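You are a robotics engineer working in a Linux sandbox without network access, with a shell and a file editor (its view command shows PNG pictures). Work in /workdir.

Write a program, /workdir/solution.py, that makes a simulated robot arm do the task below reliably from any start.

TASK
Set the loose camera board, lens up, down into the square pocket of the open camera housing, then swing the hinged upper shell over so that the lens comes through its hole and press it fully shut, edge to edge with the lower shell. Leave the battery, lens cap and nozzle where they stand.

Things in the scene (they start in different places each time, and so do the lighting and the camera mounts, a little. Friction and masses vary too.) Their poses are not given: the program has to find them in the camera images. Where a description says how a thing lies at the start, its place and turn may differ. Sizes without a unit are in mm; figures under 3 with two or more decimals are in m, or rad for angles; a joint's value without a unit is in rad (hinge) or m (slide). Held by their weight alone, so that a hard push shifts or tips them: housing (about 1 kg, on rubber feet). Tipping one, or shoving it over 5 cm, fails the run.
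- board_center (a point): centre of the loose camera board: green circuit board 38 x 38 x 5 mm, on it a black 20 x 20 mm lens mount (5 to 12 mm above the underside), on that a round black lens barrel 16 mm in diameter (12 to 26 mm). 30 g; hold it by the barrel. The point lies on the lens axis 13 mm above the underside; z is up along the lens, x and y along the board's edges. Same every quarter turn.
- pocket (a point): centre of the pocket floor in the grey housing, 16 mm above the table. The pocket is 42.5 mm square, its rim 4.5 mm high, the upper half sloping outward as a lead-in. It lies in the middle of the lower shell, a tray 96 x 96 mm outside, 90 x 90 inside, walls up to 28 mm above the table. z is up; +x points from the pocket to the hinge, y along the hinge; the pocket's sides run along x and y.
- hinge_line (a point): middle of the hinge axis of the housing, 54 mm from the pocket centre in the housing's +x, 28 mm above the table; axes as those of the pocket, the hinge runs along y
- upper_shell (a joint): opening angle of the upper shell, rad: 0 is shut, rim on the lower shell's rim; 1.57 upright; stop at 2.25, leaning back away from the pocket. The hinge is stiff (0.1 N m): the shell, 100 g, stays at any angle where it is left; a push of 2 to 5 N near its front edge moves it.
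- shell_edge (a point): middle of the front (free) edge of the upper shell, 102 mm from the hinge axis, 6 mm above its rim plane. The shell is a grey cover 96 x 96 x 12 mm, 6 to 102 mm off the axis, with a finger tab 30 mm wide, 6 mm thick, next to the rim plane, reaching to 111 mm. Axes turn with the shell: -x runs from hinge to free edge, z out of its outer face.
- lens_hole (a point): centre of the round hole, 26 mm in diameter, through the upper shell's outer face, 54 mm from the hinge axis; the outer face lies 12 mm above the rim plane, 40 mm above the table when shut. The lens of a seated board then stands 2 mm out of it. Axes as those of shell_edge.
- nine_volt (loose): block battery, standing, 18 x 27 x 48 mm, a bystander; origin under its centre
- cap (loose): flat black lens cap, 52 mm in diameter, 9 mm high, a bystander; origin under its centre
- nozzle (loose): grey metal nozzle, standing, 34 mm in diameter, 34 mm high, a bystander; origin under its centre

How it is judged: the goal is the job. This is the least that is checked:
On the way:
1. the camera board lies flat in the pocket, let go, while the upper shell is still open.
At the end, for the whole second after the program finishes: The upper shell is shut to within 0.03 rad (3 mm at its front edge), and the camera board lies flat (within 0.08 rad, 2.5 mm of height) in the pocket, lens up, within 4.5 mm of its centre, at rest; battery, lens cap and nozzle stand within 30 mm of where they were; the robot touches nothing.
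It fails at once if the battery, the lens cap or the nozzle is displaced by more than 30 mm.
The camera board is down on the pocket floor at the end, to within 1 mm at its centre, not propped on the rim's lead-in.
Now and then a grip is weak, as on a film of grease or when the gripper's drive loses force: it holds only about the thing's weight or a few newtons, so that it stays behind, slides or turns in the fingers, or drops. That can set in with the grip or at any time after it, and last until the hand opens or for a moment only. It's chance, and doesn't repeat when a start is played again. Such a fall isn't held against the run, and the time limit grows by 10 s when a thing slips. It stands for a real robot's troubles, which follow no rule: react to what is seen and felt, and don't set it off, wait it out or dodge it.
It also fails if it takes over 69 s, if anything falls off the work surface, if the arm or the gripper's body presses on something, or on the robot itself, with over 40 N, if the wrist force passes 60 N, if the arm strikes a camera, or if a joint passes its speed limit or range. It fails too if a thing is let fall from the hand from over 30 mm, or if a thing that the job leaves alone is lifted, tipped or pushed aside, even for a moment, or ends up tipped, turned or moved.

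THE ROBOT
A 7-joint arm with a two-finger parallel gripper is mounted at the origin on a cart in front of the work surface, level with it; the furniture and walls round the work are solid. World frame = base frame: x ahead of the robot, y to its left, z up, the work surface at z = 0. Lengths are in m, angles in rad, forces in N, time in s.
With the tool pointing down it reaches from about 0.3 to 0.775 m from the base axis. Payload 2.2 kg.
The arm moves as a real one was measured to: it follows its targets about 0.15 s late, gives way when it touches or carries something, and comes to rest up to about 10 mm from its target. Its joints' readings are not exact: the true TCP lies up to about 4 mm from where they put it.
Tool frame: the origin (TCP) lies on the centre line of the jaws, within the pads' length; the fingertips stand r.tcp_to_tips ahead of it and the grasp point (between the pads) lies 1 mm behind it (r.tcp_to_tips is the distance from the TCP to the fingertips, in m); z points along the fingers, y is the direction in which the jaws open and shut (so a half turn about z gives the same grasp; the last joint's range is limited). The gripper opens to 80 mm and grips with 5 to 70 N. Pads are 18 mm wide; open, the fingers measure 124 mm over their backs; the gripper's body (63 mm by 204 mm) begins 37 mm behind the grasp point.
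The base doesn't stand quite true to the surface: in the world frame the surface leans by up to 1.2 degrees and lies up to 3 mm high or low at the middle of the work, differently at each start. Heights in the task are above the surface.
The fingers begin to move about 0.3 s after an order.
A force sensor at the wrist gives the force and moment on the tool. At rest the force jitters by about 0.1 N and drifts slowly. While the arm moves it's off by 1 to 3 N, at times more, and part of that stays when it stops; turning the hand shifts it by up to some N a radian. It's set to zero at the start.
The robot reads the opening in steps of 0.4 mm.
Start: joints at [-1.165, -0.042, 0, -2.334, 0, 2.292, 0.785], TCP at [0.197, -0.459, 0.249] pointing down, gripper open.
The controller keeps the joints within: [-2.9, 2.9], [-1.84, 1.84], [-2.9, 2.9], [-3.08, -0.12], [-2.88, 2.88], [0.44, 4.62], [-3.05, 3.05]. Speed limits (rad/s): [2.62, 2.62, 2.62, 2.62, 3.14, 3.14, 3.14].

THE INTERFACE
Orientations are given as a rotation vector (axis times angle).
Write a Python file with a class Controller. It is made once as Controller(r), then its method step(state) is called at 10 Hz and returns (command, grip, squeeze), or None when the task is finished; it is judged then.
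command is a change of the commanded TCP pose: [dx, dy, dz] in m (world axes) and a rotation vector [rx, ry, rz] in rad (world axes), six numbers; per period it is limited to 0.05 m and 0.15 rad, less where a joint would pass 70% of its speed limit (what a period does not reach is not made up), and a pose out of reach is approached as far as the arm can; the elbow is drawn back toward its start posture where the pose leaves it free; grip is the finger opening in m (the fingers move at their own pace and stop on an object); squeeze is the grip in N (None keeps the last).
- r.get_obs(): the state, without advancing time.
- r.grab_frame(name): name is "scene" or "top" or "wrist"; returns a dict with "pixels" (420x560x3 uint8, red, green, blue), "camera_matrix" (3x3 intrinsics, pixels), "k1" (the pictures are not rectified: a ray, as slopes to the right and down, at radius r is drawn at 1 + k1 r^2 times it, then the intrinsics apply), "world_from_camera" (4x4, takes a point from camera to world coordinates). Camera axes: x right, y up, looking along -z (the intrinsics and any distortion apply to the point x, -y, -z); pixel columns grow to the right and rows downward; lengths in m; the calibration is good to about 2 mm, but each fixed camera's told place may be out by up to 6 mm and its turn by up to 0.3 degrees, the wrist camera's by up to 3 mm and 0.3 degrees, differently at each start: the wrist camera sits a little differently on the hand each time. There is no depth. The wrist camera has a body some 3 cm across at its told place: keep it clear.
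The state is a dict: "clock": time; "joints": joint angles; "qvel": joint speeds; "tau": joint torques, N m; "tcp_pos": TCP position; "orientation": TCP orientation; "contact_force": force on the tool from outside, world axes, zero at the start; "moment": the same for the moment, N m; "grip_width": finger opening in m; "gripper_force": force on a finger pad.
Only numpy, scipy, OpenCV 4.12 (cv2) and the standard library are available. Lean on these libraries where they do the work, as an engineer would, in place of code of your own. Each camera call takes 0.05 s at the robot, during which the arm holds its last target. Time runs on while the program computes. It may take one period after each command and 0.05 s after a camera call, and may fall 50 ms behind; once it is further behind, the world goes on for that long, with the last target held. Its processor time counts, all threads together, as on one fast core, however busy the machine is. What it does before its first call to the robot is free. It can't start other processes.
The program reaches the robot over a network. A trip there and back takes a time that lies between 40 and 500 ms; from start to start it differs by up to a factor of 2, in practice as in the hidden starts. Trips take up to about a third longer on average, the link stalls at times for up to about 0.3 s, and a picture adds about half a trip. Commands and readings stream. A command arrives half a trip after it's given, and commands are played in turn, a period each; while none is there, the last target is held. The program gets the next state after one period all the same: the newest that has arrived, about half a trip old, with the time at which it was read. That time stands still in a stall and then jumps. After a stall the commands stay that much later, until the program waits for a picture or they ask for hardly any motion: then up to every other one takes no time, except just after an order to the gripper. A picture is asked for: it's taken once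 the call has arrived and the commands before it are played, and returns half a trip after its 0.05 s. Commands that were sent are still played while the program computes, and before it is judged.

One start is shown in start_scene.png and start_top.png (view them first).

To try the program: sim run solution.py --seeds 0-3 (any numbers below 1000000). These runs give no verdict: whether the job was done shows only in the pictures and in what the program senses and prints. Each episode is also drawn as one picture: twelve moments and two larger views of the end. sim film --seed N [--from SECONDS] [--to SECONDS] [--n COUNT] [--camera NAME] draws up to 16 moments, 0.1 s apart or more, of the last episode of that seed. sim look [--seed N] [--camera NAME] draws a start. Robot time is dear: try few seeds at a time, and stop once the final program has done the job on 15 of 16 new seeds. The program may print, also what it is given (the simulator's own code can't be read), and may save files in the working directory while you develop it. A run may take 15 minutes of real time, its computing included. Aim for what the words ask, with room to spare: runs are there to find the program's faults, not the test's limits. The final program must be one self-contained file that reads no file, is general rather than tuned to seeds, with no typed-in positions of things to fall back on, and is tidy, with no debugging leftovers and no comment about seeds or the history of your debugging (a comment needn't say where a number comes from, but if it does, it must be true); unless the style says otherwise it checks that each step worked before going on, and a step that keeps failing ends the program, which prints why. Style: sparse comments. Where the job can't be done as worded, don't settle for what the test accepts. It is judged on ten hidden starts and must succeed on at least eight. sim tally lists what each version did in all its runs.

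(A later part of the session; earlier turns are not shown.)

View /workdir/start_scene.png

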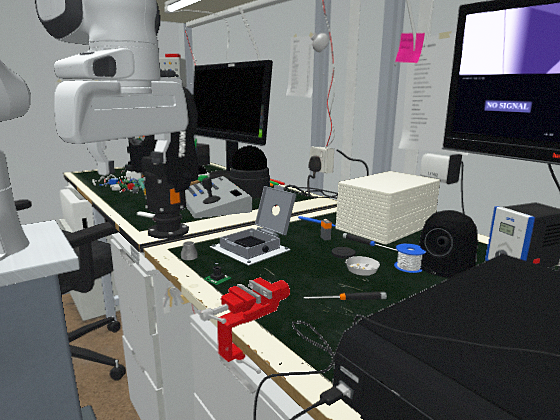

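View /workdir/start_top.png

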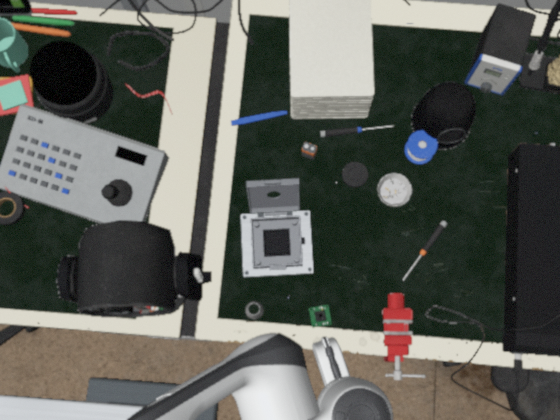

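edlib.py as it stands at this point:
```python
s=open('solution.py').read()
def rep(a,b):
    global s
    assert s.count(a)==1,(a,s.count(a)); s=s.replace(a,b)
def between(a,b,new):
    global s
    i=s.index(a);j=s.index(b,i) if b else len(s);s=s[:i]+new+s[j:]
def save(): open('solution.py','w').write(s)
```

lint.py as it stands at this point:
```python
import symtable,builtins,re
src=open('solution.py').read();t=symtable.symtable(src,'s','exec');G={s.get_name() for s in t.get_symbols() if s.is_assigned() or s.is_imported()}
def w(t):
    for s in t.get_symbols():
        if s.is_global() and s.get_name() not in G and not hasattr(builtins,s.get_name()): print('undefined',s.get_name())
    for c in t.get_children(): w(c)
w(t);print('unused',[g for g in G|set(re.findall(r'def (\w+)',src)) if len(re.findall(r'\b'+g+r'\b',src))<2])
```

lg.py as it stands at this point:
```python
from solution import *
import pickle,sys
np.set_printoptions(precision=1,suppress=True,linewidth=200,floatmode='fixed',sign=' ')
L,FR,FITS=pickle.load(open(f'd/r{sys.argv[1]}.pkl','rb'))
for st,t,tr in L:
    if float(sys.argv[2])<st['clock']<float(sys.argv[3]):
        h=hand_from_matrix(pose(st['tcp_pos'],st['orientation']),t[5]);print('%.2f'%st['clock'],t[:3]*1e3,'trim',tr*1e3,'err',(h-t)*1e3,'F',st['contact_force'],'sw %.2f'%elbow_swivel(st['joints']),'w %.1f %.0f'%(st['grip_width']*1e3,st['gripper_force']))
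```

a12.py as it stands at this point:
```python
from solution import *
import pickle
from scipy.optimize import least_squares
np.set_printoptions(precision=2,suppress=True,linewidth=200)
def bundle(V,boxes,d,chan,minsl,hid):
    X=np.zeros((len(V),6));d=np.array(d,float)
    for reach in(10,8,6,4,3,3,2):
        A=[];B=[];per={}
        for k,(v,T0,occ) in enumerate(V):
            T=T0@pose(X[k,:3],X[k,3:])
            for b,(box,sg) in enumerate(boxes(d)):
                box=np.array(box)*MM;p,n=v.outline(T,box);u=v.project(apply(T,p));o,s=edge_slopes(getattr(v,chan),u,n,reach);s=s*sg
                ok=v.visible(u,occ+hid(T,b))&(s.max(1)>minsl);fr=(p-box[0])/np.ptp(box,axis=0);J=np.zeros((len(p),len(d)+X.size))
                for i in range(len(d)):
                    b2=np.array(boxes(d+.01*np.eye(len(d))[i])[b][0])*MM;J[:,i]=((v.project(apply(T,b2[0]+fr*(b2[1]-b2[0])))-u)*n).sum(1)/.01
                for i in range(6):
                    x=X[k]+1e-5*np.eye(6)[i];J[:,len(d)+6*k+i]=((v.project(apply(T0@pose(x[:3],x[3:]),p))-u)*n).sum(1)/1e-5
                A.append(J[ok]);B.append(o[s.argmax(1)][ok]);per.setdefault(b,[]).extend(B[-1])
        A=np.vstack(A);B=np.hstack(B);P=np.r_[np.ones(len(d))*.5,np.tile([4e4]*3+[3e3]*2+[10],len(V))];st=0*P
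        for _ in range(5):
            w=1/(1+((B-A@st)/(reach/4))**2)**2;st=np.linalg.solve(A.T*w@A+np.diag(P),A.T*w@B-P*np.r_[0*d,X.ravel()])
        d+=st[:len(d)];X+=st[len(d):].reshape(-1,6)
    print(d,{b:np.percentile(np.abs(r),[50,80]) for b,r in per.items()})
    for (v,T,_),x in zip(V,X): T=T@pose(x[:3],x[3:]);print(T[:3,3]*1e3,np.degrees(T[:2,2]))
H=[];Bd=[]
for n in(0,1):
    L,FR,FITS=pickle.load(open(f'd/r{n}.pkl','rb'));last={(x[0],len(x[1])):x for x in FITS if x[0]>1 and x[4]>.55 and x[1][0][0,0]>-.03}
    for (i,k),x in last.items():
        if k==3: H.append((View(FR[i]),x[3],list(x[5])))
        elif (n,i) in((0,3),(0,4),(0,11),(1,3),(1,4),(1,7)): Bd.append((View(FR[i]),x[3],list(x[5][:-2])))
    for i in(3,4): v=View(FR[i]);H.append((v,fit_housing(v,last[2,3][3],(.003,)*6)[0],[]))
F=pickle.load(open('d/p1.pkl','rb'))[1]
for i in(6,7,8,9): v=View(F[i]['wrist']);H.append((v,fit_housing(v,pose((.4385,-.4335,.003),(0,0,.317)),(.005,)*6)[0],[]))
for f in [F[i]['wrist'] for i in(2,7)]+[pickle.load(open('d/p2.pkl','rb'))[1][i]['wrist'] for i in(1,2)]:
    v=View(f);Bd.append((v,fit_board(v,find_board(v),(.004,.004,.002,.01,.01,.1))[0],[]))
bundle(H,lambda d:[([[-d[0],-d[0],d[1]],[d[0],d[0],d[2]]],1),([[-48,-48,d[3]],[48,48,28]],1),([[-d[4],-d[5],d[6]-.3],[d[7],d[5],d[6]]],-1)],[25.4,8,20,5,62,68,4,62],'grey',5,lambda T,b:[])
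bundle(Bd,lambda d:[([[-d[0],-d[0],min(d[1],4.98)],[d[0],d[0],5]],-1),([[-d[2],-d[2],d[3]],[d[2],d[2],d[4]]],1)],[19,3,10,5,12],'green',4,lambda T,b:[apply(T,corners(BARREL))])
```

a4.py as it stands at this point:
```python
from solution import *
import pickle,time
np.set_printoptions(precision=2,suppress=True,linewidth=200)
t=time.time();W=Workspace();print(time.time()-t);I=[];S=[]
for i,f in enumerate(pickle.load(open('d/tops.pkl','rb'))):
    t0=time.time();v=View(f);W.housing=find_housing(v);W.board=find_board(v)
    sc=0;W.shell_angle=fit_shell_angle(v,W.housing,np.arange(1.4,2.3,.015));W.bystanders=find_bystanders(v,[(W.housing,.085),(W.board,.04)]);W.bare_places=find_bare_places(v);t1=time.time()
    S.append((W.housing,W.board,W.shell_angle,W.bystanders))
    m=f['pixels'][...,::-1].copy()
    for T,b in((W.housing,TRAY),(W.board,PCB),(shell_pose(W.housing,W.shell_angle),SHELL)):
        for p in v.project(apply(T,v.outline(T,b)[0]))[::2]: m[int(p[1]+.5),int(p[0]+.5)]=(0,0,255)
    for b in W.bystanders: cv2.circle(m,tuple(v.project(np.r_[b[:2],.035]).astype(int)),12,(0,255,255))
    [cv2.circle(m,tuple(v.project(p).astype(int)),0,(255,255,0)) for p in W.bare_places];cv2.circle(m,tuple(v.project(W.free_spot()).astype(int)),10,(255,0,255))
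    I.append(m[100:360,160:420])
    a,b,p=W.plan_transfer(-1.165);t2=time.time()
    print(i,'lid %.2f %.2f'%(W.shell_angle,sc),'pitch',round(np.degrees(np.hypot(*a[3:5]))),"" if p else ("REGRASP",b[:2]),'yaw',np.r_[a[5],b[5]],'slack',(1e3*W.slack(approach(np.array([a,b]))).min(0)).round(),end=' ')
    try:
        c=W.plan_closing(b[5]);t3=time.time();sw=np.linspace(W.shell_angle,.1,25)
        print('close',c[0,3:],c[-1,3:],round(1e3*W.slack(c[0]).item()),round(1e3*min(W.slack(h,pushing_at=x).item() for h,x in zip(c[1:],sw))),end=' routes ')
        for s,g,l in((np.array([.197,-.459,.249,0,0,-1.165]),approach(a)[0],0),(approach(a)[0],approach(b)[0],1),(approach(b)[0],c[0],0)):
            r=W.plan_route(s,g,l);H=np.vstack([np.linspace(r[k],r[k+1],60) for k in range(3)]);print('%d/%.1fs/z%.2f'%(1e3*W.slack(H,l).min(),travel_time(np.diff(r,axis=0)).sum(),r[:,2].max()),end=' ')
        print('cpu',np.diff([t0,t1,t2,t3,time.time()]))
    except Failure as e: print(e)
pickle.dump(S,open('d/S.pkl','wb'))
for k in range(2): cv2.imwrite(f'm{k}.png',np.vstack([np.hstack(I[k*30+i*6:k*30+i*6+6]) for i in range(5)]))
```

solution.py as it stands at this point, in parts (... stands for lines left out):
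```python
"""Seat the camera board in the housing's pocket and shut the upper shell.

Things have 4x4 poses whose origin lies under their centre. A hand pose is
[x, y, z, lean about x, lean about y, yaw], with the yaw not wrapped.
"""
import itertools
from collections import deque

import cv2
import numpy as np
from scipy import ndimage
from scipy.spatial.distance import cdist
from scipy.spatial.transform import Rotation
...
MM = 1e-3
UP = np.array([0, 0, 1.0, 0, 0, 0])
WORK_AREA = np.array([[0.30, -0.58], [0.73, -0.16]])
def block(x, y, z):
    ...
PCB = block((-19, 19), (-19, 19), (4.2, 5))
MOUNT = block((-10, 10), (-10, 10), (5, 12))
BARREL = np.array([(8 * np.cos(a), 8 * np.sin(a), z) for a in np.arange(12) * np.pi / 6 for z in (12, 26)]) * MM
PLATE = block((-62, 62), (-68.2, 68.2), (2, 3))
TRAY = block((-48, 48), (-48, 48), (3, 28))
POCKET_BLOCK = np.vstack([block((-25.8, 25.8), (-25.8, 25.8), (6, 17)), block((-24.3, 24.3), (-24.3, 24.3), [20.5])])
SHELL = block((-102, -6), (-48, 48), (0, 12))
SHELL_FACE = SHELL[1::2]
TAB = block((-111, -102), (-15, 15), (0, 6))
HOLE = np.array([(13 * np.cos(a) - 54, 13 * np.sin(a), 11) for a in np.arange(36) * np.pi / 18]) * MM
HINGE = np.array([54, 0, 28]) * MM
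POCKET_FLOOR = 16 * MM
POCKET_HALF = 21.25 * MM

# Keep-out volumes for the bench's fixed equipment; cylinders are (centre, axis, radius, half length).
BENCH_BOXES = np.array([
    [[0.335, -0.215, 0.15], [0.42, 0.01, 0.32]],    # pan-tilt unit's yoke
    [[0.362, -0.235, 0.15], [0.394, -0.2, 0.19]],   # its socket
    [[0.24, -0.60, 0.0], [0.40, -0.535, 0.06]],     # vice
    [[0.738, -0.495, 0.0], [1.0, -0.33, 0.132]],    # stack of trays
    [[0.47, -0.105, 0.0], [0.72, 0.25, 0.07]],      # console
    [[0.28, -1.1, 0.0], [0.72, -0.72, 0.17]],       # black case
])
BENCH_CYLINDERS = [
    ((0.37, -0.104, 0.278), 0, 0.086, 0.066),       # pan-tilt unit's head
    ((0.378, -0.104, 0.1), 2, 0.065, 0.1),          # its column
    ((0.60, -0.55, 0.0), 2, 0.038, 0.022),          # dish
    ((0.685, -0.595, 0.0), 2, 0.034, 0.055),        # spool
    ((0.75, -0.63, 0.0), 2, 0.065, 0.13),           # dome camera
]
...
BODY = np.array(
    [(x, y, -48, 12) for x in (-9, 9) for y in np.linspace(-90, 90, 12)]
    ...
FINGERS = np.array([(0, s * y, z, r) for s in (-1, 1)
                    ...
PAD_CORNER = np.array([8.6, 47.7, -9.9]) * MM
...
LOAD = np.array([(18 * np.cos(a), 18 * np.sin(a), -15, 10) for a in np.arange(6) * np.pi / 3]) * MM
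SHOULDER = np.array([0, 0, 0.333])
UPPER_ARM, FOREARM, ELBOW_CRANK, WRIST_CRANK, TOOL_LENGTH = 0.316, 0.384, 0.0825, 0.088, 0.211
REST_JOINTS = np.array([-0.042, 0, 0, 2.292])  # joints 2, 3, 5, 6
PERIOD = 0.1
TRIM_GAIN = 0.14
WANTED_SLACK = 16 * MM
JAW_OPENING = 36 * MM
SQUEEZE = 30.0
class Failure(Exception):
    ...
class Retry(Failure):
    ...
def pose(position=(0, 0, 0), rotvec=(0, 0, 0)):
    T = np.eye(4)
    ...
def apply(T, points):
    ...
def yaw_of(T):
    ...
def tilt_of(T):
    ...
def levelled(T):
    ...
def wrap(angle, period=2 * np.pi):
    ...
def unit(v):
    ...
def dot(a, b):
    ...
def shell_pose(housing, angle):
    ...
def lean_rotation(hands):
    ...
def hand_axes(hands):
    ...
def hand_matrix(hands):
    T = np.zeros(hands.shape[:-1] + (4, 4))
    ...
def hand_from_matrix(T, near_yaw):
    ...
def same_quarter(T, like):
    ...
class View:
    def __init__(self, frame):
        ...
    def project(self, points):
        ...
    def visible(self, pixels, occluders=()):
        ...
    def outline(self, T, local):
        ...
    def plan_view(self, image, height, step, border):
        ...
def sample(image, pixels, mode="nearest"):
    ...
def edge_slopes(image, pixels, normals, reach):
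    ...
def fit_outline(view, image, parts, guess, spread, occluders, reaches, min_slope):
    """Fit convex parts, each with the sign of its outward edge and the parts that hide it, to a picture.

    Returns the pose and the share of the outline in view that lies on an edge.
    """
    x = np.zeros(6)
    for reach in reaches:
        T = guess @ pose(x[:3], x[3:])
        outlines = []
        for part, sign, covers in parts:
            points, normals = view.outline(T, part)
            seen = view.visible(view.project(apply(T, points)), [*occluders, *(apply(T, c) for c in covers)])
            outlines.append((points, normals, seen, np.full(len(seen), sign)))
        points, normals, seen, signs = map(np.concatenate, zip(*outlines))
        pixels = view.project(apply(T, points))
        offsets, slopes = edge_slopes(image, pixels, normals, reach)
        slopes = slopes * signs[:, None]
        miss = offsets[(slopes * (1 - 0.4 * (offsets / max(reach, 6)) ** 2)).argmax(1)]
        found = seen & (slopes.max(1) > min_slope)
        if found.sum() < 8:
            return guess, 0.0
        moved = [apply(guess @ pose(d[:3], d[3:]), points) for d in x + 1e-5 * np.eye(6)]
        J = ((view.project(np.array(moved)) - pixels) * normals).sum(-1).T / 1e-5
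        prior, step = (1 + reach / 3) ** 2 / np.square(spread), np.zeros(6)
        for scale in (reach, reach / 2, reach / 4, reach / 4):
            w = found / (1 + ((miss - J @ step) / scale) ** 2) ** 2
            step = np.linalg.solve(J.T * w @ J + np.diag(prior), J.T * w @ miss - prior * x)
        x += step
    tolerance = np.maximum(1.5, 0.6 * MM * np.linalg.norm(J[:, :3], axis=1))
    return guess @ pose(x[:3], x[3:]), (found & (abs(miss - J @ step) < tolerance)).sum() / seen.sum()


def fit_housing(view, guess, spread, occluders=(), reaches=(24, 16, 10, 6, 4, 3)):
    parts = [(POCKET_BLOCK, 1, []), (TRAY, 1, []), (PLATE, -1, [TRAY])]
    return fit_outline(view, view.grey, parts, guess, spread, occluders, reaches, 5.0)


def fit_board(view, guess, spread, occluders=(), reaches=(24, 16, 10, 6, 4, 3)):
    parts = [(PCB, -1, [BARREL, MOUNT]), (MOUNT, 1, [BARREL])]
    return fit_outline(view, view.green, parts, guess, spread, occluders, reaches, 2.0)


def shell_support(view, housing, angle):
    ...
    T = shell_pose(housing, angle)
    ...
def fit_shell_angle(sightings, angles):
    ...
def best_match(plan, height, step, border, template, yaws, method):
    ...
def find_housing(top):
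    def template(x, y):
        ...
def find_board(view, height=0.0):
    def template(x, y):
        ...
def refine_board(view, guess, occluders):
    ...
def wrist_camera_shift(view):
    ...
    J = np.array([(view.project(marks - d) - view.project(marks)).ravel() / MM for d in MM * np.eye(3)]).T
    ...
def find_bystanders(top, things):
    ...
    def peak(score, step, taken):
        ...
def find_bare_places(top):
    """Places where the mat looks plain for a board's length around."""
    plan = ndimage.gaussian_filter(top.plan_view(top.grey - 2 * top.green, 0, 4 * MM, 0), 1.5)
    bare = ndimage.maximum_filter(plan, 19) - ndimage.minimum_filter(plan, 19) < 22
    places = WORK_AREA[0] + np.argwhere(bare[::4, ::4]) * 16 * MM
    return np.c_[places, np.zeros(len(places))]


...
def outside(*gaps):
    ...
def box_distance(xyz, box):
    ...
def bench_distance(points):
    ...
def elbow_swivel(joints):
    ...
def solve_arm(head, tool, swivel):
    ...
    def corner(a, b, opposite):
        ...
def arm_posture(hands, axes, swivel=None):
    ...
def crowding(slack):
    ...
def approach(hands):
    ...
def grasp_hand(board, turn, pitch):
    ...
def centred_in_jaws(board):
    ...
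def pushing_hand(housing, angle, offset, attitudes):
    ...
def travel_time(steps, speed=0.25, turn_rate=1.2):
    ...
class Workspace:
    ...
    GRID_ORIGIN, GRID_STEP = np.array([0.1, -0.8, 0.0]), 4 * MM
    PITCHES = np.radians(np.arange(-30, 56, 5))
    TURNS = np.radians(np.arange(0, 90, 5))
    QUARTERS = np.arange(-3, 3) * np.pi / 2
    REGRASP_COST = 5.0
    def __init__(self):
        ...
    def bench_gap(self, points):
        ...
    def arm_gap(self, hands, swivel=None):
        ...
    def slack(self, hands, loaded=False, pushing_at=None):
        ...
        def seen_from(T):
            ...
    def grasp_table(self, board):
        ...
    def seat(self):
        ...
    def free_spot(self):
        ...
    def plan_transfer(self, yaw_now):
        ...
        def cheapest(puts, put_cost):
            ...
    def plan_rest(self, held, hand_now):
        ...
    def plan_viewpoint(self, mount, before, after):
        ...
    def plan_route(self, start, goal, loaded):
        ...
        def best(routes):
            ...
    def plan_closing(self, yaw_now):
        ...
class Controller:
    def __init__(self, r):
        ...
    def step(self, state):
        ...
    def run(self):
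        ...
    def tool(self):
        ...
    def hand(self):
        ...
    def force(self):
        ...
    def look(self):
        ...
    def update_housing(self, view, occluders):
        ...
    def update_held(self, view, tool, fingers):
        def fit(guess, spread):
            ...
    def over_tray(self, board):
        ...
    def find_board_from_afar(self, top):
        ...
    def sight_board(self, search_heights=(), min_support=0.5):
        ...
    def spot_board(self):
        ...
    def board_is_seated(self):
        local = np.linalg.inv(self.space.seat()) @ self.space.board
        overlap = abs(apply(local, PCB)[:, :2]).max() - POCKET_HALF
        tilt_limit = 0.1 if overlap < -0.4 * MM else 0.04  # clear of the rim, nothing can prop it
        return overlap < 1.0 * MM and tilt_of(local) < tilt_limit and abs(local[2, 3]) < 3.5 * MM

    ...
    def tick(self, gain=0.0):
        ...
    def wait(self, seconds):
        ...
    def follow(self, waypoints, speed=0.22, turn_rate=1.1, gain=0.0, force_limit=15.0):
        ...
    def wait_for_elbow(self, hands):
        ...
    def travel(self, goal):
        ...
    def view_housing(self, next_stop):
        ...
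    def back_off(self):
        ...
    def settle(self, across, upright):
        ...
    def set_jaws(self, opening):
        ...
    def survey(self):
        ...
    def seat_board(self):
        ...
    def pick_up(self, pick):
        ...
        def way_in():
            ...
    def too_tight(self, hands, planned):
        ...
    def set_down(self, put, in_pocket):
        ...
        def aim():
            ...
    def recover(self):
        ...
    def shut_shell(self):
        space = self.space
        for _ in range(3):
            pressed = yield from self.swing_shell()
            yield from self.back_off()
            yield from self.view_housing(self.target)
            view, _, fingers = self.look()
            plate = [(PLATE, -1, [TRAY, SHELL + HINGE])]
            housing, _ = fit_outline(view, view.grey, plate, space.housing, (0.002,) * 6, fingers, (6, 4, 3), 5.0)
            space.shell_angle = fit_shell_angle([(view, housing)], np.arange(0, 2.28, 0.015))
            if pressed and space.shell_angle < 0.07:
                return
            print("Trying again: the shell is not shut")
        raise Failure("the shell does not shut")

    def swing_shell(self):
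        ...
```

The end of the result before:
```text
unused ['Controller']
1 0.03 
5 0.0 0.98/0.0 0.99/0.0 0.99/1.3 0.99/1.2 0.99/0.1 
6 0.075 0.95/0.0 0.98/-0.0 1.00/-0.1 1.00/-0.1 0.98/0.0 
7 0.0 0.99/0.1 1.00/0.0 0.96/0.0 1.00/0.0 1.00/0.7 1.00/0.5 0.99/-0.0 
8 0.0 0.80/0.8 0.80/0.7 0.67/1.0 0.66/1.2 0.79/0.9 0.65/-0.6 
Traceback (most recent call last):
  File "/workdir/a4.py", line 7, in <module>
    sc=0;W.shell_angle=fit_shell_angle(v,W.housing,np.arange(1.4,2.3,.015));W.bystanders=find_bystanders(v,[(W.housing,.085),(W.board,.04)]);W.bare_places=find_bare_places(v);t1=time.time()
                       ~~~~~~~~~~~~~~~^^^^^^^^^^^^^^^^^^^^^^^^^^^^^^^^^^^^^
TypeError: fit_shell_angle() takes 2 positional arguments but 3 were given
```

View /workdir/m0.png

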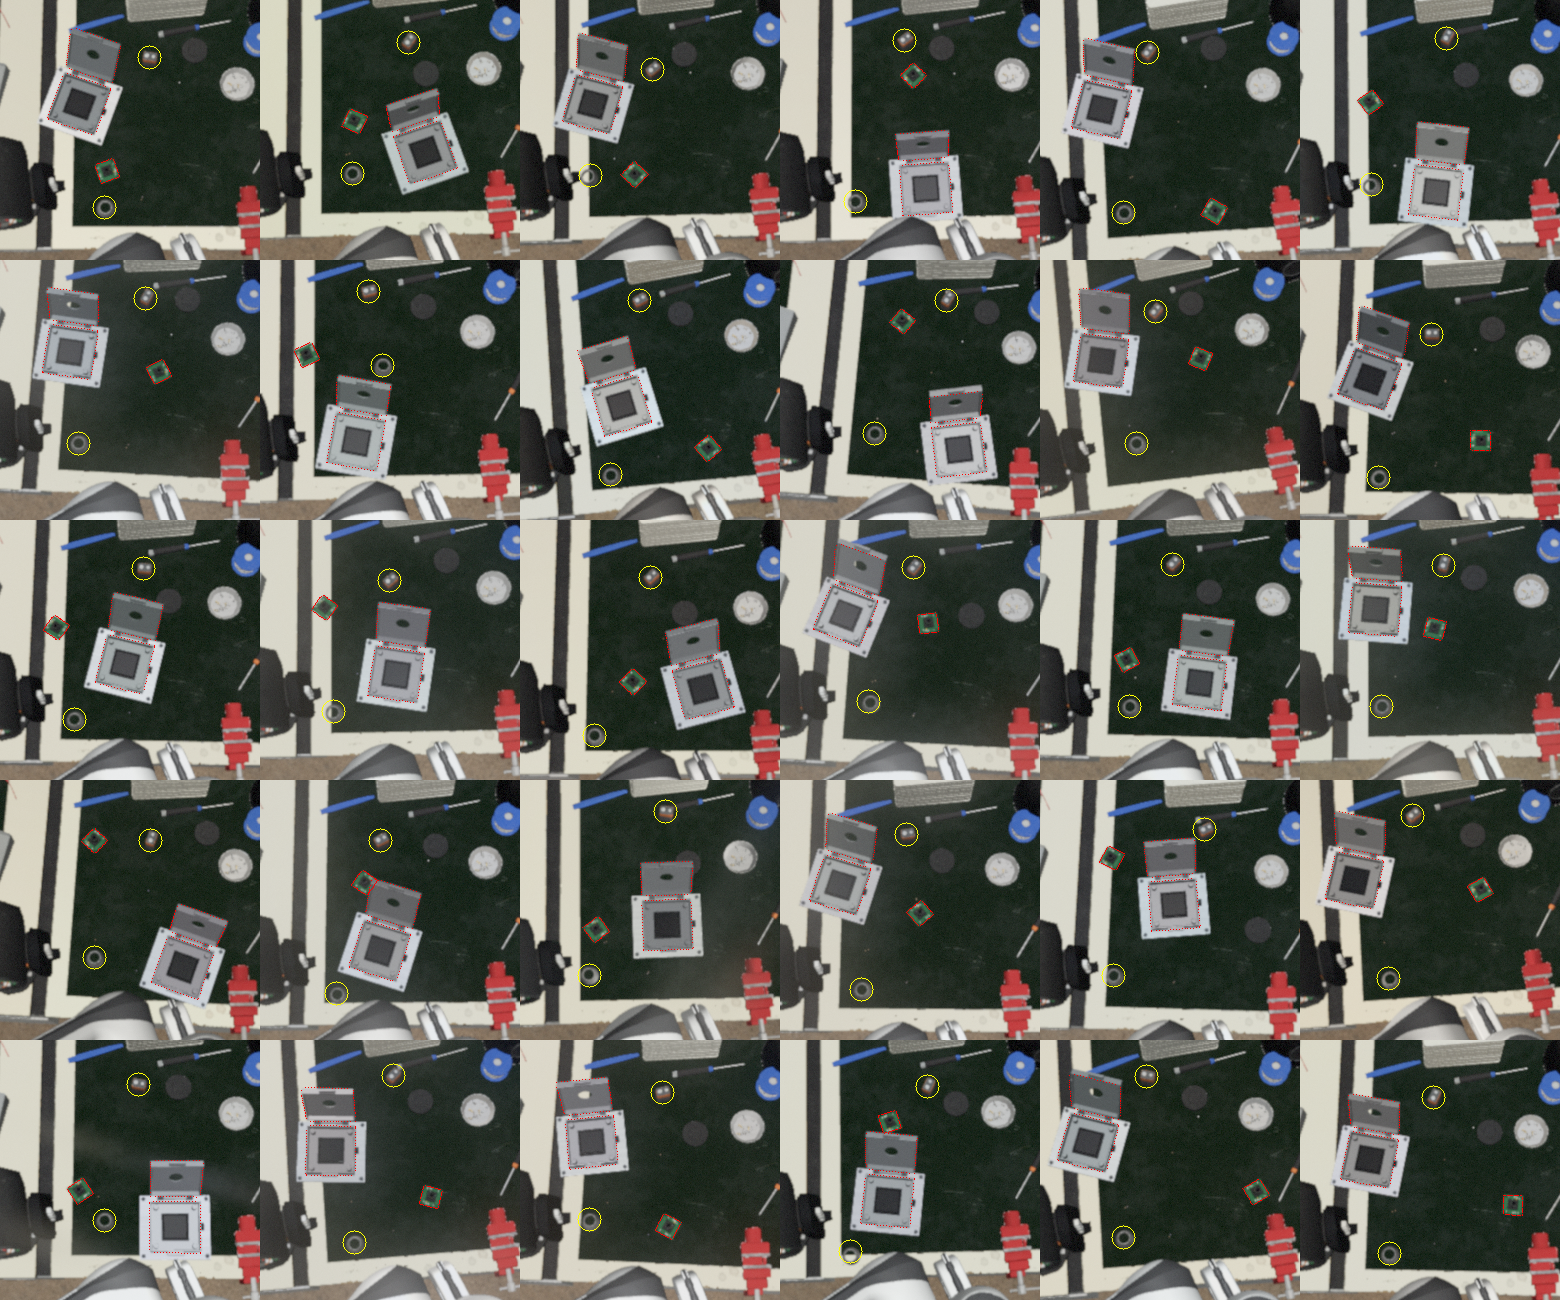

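```bash
cd /workdir; cat > ed7.py <<'E'
from edlib import *
rep("from collections import deque","from collections import deque, namedtuple")
rep("# Keep-out volumes",'''# Outlines to fit: `sign` is that of the step in shade going outward.
Outline = namedtuple("Outline", "part sign hidden_by backdrop", defaults=((), None))
BOARD_OUTLINES = [Outline(PCB, -1, [BARREL, MOUNT]), Outline(MOUNT, 1, [BARREL], PCB * (0.85, 0.85, 1))]
OPEN_OUTLINES = [Outline(POCKET_BLOCK, 1), Outline(TRAY, 1), Outline(PLATE, -1, [TRAY])]
SHUT_OUTLINES = [Outline(SHUT_CASE, 1), Outline(PLATE, -1, [SHUT_CASE])]

# Keep-out volumes''')
rep("POCKET_FLOOR =","SHUT_CASE = np.vstack([TRAY, SHELL_FACE + HINGE])\nPOCKET_FLOOR =")
rep("Fit convex parts, each with the sign of its outward edge and the parts that hide it, to a picture.","Fit a thing's outlines to a picture; `spread` is how far off the guess may be.")
between("        for part, sign, covers in parts:","            outlines.append",'''        for part, sign, hidden_by, backdrop in parts:
            points, normals = view.outline(T, part)
            pixels = view.project(apply(T, points))
            seen = view.visible(pixels, [*occluders, *(apply(T, cover) for cover in hidden_by)])
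            if backdrop is not None:
                seen &= ~view.visible(pixels, [apply(T, backdrop)])
''')
rep("""    parts = [(POCKET_BLOCK, 1, []), (TRAY, 1, []), (PLATE, -1, [TRAY])]
    return fit_outline(view, view.grey, parts,""","    return fit_outline(view, view.grey, OPEN_OUTLINES,")
rep("""    parts = [(PCB, -1, [BARREL, MOUNT]), (MOUNT, 1, [BARREL])]
    return fit_outline(view, view.green, parts,""","    return fit_outline(view, view.green, BOARD_OUTLINES,")
between("            plate = [(PLATE",'            print("Trying again: the shell','''            _, support = fit_outline(
                view, view.grey, SHUT_OUTLINES, space.housing, (0.002,) * 6, fingers, (8, 5, 3, 3), 3.0)
            if pressed and support > 0.5:
                return
            space.shell_angle = fit_shell_angle([(view, space.housing)], np.arange(0, 2.28, 0.015))
''')
save()
E
python3 ed7.py; python3 lint.py; sed -i 's/fit_shell_angle(v,W.housing,np.arange(1.4/fit_shell_angle([(v,W.housing)],np.arange(1.55/' a4.py; OMP_NUM_THREADS=1 python3 a4.py | sed 's/close \[[^]]*\] \[[^]]*\]/close/' | grep -E "REGR|slack \[ ?-?[0-4]\.|slack \[[0-9 ]*\. +-?[0-4]\.|no "
python3 -c "
from solution import *
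import pickle
for n in (1,5,6,7,8):
  L,FR,F=pickle.load(open(f'd/r{n}.pkl','rb'));x=F[-2];print(n,[round(fit_outline(v:=View(FR[i]),v.grey,SHUT_OUTLINES,x[2],(.002,)*6,x[5],(8,5,3,3),3.)[1],2) for i in (x[0],2)],end=' ')
  seen=set()
  for x in F:
    if len(x[1])==2 and x[0] not in seen: seen.add(x[0]);T,q=fit_board(View(FR[x[0]]),x[3],(.003,.003,.003,.01,.01,.1),x[5]);print('%.2f/%.1f'%(q,1e3*(T-x[3])[2,3]),end=' ')
  print()
"
```

View /workdir/m0.png

```text
unused ['Controller']
1 lid 1.82 0.00 pitch 15  yaw [1.83 1.01] slack [ 3. 12.] close 16 15 routes 15/2.7s/z0.27 15/1.1s/z0.15 14/0.9s/z0.17 cpu [0.17 0.22 0.27 0.33]
4 lid 1.95 0.00 pitch 20  yaw [2.09 2.41] slack [20.  2.] close 20 8 routes 48/2.7s/z0.25 16/1.2s/z0.10 16/0.9s/z0.16 cpu [0.15 0.29 0.26 0.32]
7 lid 1.95 0.00 pitch 30  yaw [1.22 0.59] slack [ 2. 11.] close 18 15 routes 8/3.1s/z0.33 10/1.5s/z0.18 17/1.1s/z0.16 cpu [0.17 0.25 0.25 0.31]
11 lid 2.00 0.00 pitch 25  yaw [1.22 2.46] slack [21.  4.] close 14 11 routes 54/2.0s/z0.25 18/1.5s/z0.09 14/1.2s/z0.17 cpu [0.16 0.26 0.26 0.36]
14 lid 1.97 0.00 pitch 40 ('REGRASP', array([ 0.51, -0.58])) yaw [0.44 0.17] slack [14. 17.] close 18 13 routes 19/2.0s/z0.25 17/1.1s/z0.07 16/1.6s/z0.22 cpu [0.16 0.21 0.26 0.34]
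19 lid 2.07 0.00 pitch 25 ('REGRASP', array([ 0.51, -0.53])) yaw [2.62 0.96] slack [ 1. 17.] close 14 14 routes 12/3.4s/z0.27 12/1.6s/z0.14 13/1.1s/z0.12 cpu [0.17 0.2  0.26 0.32]
22 lid 1.97 0.00 pitch 20  yaw [1.75 0.72] slack [ 2. 18.] close 13 7 routes 14/2.5s/z0.27 14/1.3s/z0.18 13/1.2s/z0.16 cpu [0.14 0.21 0.26 0.32]
27 lid 2.10 0.00 pitch 15 ('REGRASP', array([ 0.52, -0.5 ])) yaw [-0.61 -1.66] slack [ 8. 17.] close 22 13 routes 23/2.0s/z0.25 17/1.0s/z0.08 17/1.3s/z0.10 cpu [0.17 0.26 0.26 0.31]
28 lid 2.03 0.00 pitch 0 ('REGRASP', array([ 0.49, -0.45])) yaw [-0.09 -0.09] slack [18. 18.] close 14 9 routes 29/1.3s/z0.25 18/0.4s/z0.08 13/2.4s/z0.15 cpu [0.17 0.28 0.27 0.3 ]
29 lid 1.89 0.00 pitch 0 ('REGRASP', array([ 0.49, -0.45])) yaw [-1.92 -2.01] slack [17. 18.] close 14 13 routes 34/1.3s/z0.25 27/0.3s/z0.08 14/1.5s/z0.16 cpu [0.16 0.26 0.26 0.3 ]
39 lid 2.01 0.00 pitch 25  yaw [1.31 0.03] slack [ 4. 13.] close 23 15 routes 17/2.1s/z0.27 13/1.6s/z0.18 13/1.1s/z0.16 cpu [0.15 0.22 0.27 0.34]
59 lid 2.07 0.00 pitch 20 ('REGRASP', array([ 0.51, -0.5 ])) yaw [2.88 1.4 ] slack [ 2. 16.] close 13 10 routes 14/3.6s/z0.27 14/1.7s/z0.18 13/1.4s/z0.15 cpu [0.17 0.23 0.3  0.34]
1 [np.float64(0.68), np.float64(0.63)] 
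5 [np.float64(0.77), np.float64(0.84)] 0.98/0.0 0.99/0.0 0.99/1.3 0.99/1.2 0.99/0.1 
6 [np.float64(0.71), np.float64(0.77)] 0.95/0.0 0.98/-0.0 1.00/-0.1 1.00/-0.1 0.98/0.0 
7 [np.float64(0.77), np.float64(0.63)] 0.99/0.1 1.00/0.0 0.96/0.0 1.00/0.0 1.00/0.7 1.00/0.5 0.99/-0.0 
8 [np.float64(0.68), np.float64(0.41)] 0.80/0.8 0.86/0.8 0.73/1.2 0.72/1.3 0.82/0.9 0.68/-0.6
```

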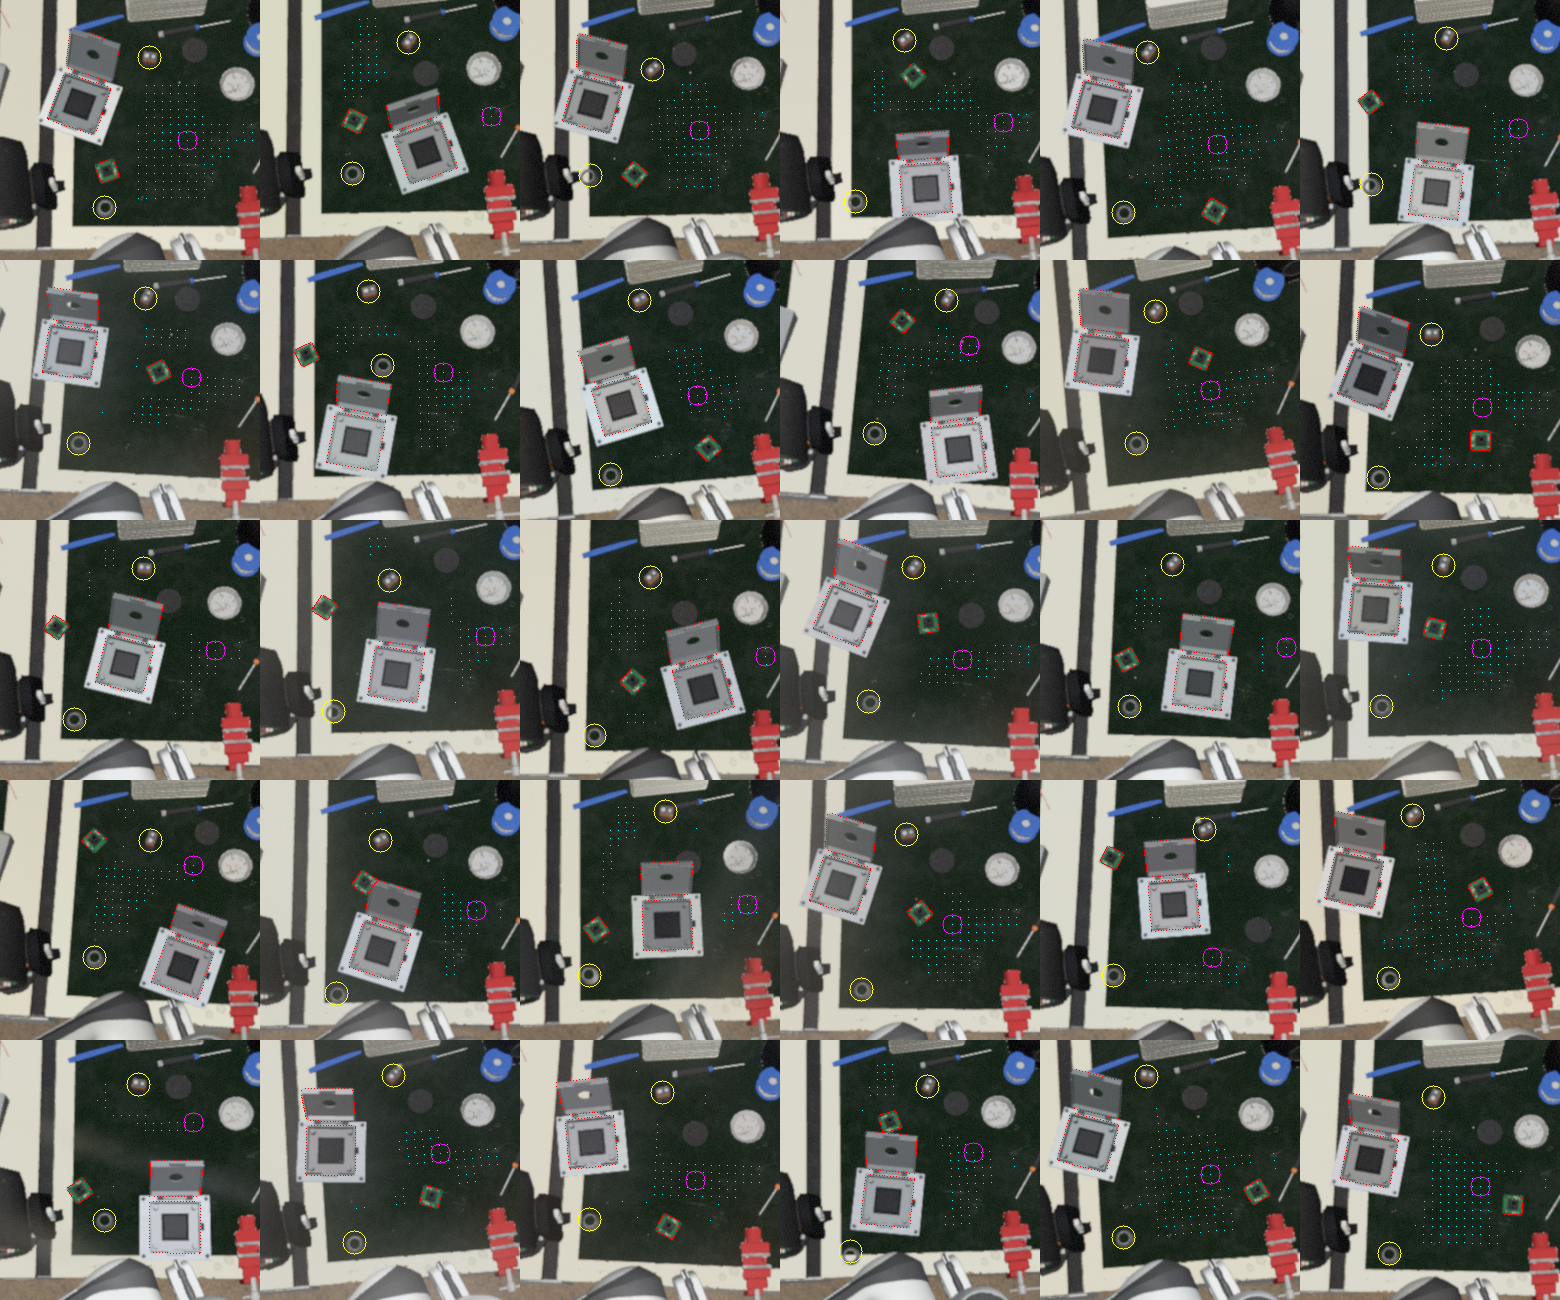

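```bash
cd /workdir; cat > ed8.py <<'E'
from edlib import *
between("            _, support = fit_outline(\n",'            print("Trying again: the shell','''            housing, _ = fit_outline(
                view, view.grey, SHUT_OUTLINES, space.housing, (0.002,) * 6, fingers, (8, 5, 3, 3), 3.0)
            space.shell_angle = fit_shell_angle([(view, housing)], np.arange(0, 2.28, 0.015))
            if pressed and space.shell_angle < 0.1:
                return
''')
rep("np.argwhere(bare[::4, ::4]) * 16","(np.argwhere(bare[4::4, 4::4]) + 1) * 16")
save()
E
python3 ed8.py; python3 -c "
from solution import *
import pickle
for n in (1,5,6,7,8):
  L,FR,F=pickle.load(open(f'd/r{n}.pkl','rb'));x=F[-2];print(n,[fit_shell_angle([(v:=View(FR[i]),fit_outline(v,v.grey,SHUT_OUTLINES,x[2],(.002,)*6,x[5],(8,5,3,3),3.)[0])],np.arange(0,2.28,.015)) for i in (x[0],2)])
I=[]
for i in (4,6,8):
  x=[x for x in F if x[0]==i and len(x[1])==2][0];v=View(FR[i]);T,q=fit_board(v,x[3],(.003,.003,.003,.01,.01,.1),x[5]);c=v.project(T[:3,3]).astype(int)-(110,60)
  for m in (FR[i]['pixels'][...,::-1],cv2.cvtColor((v.green*3+30).clip(0,255).astype('u1'),8)):
    m=cv2.resize(m[c[1]:c[1]+130,c[0]:c[0]+220],None,fx=3.5,fy=3.5)
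    for P in (PCB,MOUNT):
      for p in v.project(apply(T,v.outline(T,P)[0])): cv2.circle(m,tuple(((p-c)*3.5+1.7).astype(int)),1,(0,0,255))
    I.append(m)
cv2.imwrite('m.png',np.vstack([np.hstack(I[k:k+2]) for k in (0,2,4)]))
"
```

View /workdir/m.png

```text
1 [np.float64(0.045), np.float64(1.9649999999999999)]
5 [np.float64(0.0), np.float64(1.9349999999999998)]
6 [np.float64(0.06), np.float64(1.8299999999999998)]
7 [np.float64(0.0), np.float64(1.92)]
8 [np.float64(0.015), np.float64(2.07)]
```

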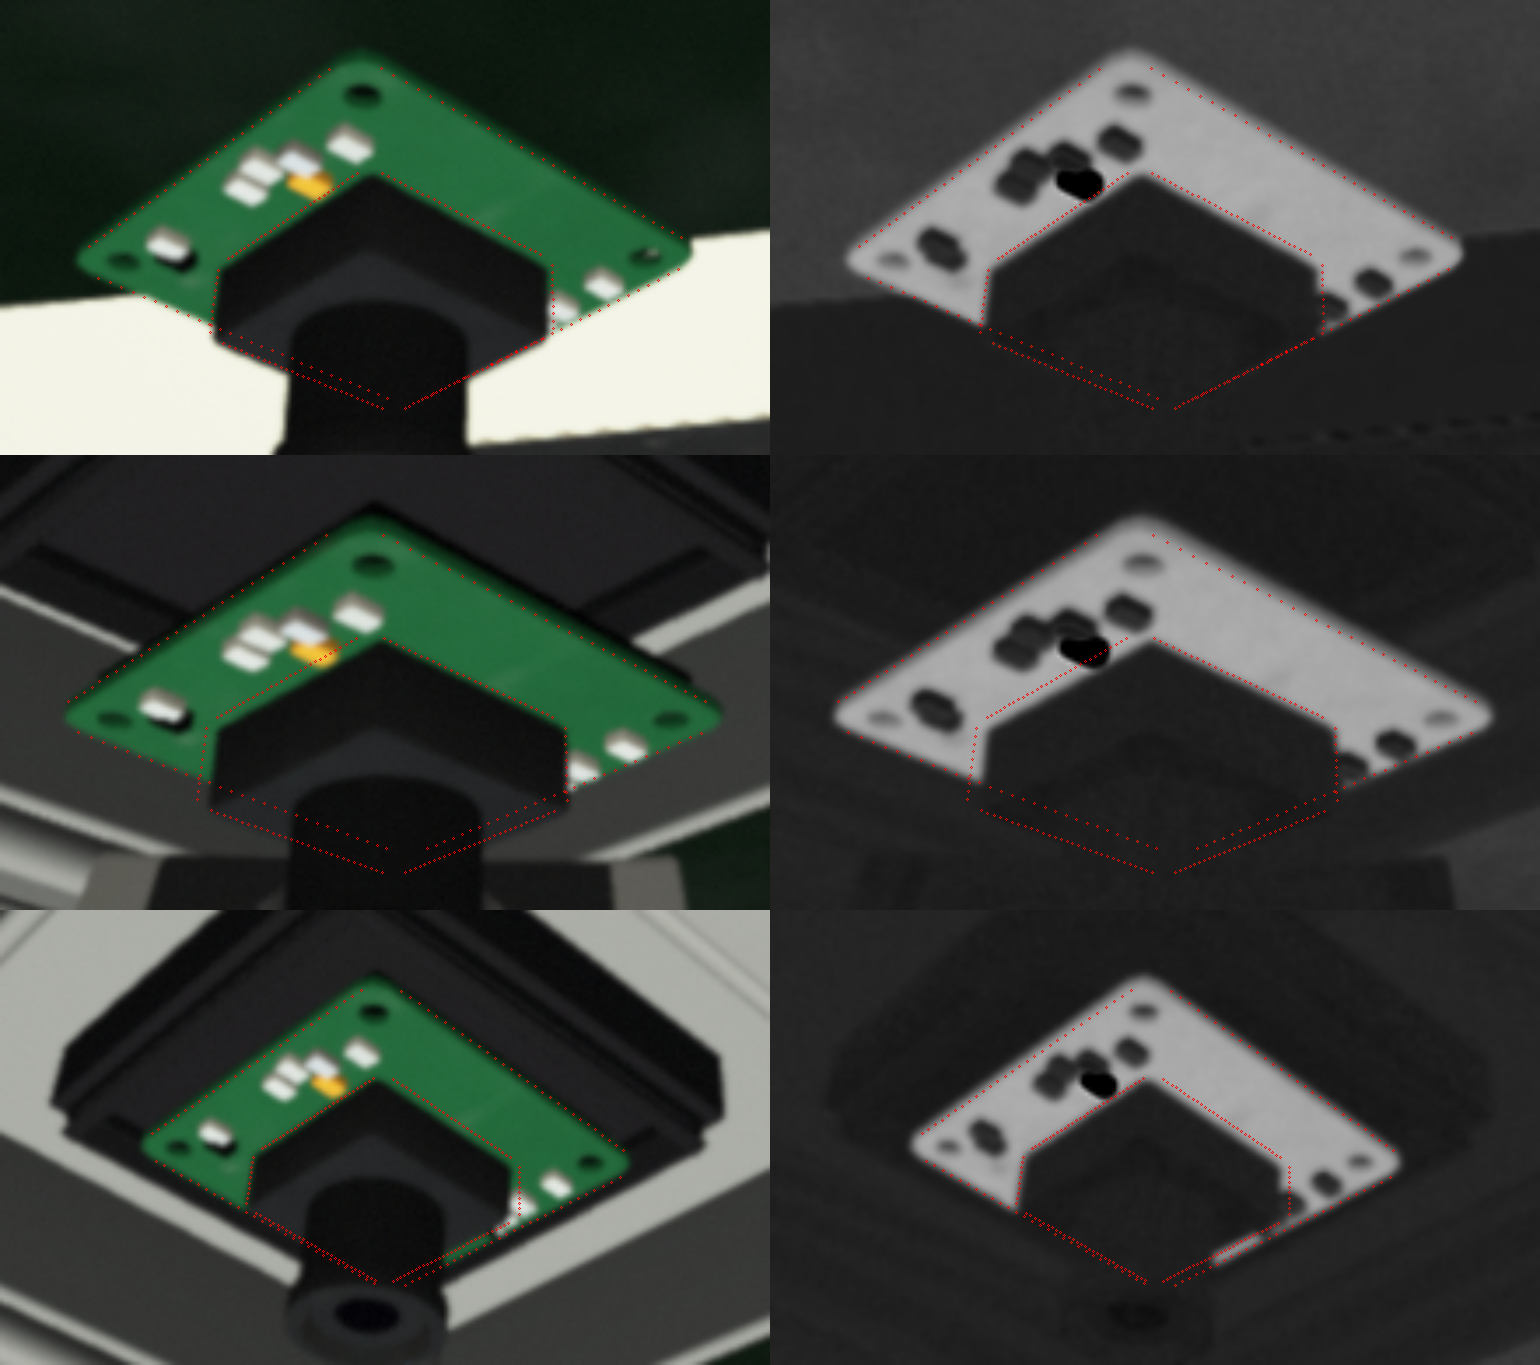

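```bash
cd /workdir; python3 - <<'E'
src=open('a12.py').read();src=src[:src.index('H=[];Bd')].replace("v.outline(T,box)","v.outline(T,np.array(list(itertools.product(*box.T))))").replace("    for (v,T,_),x in zip(V,X): T=T@pose(x[:3],x[3:]);print(T[:3,3]*1e3,np.degrees(T[:2,2]))","    return [T@pose(x[:3],x[3:]) for (v,T,_),x in zip(V,X)]")
exec(src);Bd=[];Hs=[]
for n in (2,3,5,6,7,8):
    L,FR,F=pickle.load(open(f'd/r{n}.pkl','rb'));seen=set()
    for x in F:
        if len(x[1])==2 and x[0] not in seen and (n,x[0])!=(8,7): seen.add(x[0]);Bd.append((View(FR[x[0]]),x[3],list(x[5])))
    Hs.append((len(Bd)-1,[x for x in F if len(x[1])==3][-1][3]))
for h in (19,19.15):
  R=bundle(Bd,lambda d:[([[-h,-h,d[1]],[h,h,d[0]]],-1),([[-d[2],-d[2],d[3]],[d[2],d[2],12]],1)],[3.6,2.2,10,3.6],'green',4,lambda T,b:[apply(T,BARREL)]+([] if b else [apply(T,MOUNT)]))
  print([((np.linalg.inv(H)@R[i])[:3,3]*1e3).round(1).tolist() for i,H in Hs])
E
```

```text
[4.67 2.79 9.9  5.04] {0: array([0.25, 0.25]), 1: array([0.25, 0.5 ])}
[[1.1, -1.4, 15.1], [-1.3, 0.4, 16.3], [2.0, -1.1, 16.5], [2.1, -0.4, 16.3], [0.4, -1.8, 16.0], [2.2, 2.8, 15.3]]
[4.57 2.73 9.98 4.98] {0: array([0.25, 0.25]), 1: array([0.25, 0.5 ])}
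[[1.8, -1.1, 14.5], [-1.2, 0.2, 15.0], [1.8, -1.0, 15.2], [2.1, -0.2, 15.0], [0.4, -1.6, 14.8], [2.9, 3.5, 14.6]]
```

```bash
cd /workdir; cat > ed9.py <<'E'
from edlib import *
rep("(4.2, 5))","(3.1, 4.8))")
between("        local = np.linalg.inv(self.space.seat())","    # Moving",'''        from_world = np.linalg.inv(self.space.seat())
        board, eye = from_world @ self.space.board, (from_world @ self.tool() @ self.mount)[:3, 3]
        # Distance is what a picture tells least well, so slide the board along the line of sight to the floor.
        sight = board[:3, 3] - eye
        outline = apply(board, PCB) - sight * board[2, 3] / sight[2]
        inside = abs(outline[:, :2]).max() < POCKET_HALF + 1.2 * MM
        return inside and tilt_of(board) < 0.05 and abs(board[2, 3]) < 3 * MM

''')
save()
E
python3 ed9.py; python3 lint.py; sim film --seed 8 --from 18.4 --to 20.6 --n 12 --camera wrist;  python3 lg.py 5 18.4 20.6 | cut -c1-28,68-
```

```text
unused ['Controller']
picture: /workdir/pics/part_1_8.png
18.48 [ 482.7 -299.9   41.9]7.1] err [ 0.3  0.3  5.2 -2.0  4.5 -4.0] F [ 2.4  0.6  0.1] sw 0.17 w 15.1 21
18.58 [ 482.7 -299.9   40.5]7.1] err [ 0.1  0.4  5.2 -2.1  4.7 -5.0] F [ 2.8  1.5  0.2] sw 0.17 w 15.1 21
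18.68 [ 482.7 -299.9   39.1]7.1] err [ 0.0  0.5  5.1 -2.2  4.7 -6.2] F [ 2.9  1.5 -0.0] sw 0.17 w 15.1 21
18.78 [ 482.7 -299.9   37.7]7.1] err [ 0.1  0.5  5.0 -2.2  4.7 -7.3] F [ 3.0  1.2 -0.1] sw 0.17 w 15.1 21
18.88 [ 482.7 -299.9   36.3]7.1] err [ 0.3  0.3  5.6 -2.2  4.4 -7.9] F [ 2.3  1.5  1.7] sw 0.18 w 15.1 21
18.98 [ 482.7 -299.9   34.9]7.1] err [ 0.5  0.2  6.9 -2.2  4.0 -7.9] F [ 2.0  1.6  2.8] sw 0.18 w 15.1 21
19.08 [ 482.7 -299.9   33.7]7.1] err [ 0.5  0.1  7.7 -2.5  3.8 -8.3] F [ 2.0  1.5  3.2] sw 0.18 w 15.1 21
19.18 [ 482.7 -299.9   37.7]7.1] err [ 0.6  0.0  3.1 -2.5  3.7 -8.8] F [ 1.3  1.3  5.0] sw 0.18 w 15.1 21
19.28 [ 482.7 -299.9   37.7]7.1] err [ 0.6  0.0  3.0 -2.4  3.7 -8.8] F [ 1.4  1.6  5.9] sw 0.18 w 15.1 21
19.38 [ 482.7 -299.9   37.7]7.1] err [ 0.7  0.0  2.9 -2.3  3.7 -8.9] F [ 1.5  2.0  6.7] sw 0.18 w 15.5 21
19.48 [ 482.7 -299.9   37.7]7.1] err [ 0.8  0.0  3.0 -2.4  3.5 -8.8] F [ 1.9  1.5  3.4] sw 0.18 w 15.5 21
19.58 [ 482.7 -299.9   37.7]7.1] err [ 0.9 -0.0  3.0 -2.6  3.4 -8.7] F [ 1.8  1.3  2.8] sw 0.18 w 15.5 21
19.68 [ 482.7 -299.9   37.7]7.1] err [ 0.9  0.0  3.0 -2.7  3.3 -8.6] F [ 1.8  1.5  3.2] sw 0.18 w 15.5 21
19.78 [ 482.7 -299.9   37.7]7.1] err [ 0.9  0.0  3.0 -2.7  3.2 -8.6] F [ 1.9  1.3  3.0] sw 0.18 w 15.5 21
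19.88 [ 482.7 -299.9   37.7]7.1] err [ 1.1  0.1  3.1 -2.7  3.1 -8.4] F [ 2.0  1.7  2.9] sw 0.18 w 20.8 1
19.98 [ 482.7 -299.9   37.7]7.1] err [ 1.0  0.2  2.5 -2.7  3.2 -8.9] F [ 2.7  1.3  0.5] sw 0.18 w 30.2 0
20.08 [ 482.7 -299.9   37.7]7.1] err [  0.8   0.4   1.0  -2.9   3.4 -10.0] F [ 2.6  1.8  0.4] sw 0.18 w 35.2 0
20.18 [ 482.7 -299.9   37.7]7.1] err [  0.8   0.5  -0.0  -2.8   3.5 -10.6] F [ 2.8  1.1  0.4] sw 0.18 w 35.9 0
20.28 [ 482.7 -299.9   37.7]7.1] err [  1.0   0.5  -0.1  -3.0   3.2 -10.6] F [ 2.4  1.3  0.6] sw 0.18 w 35.9 0
20.38 [ 482.8 -299.9   38.7]7.1] err [ 1.1  0.3 -0.9 -3.0  2.5 -9.6] F [ 2.4  1.1  0.8] sw 0.18 w 35.9 0
20.48 [ 482.9 -300.1   41.6]7.1] err [ 1.1  0.5 -3.8 -2.4  1.9 -7.5] F [ 2.3  1.1  0.4] sw 0.18 w 35.9 0
20.58 [ 482.7 -301.0   47.3]7.1] err [ 1.3  1.4 -9.4 -1.4  1.1 -4.3] F [ 2.6  1.2  0.5] sw 0.18 w 35.9 0
```

View /workdir/pics/part_1_8.png

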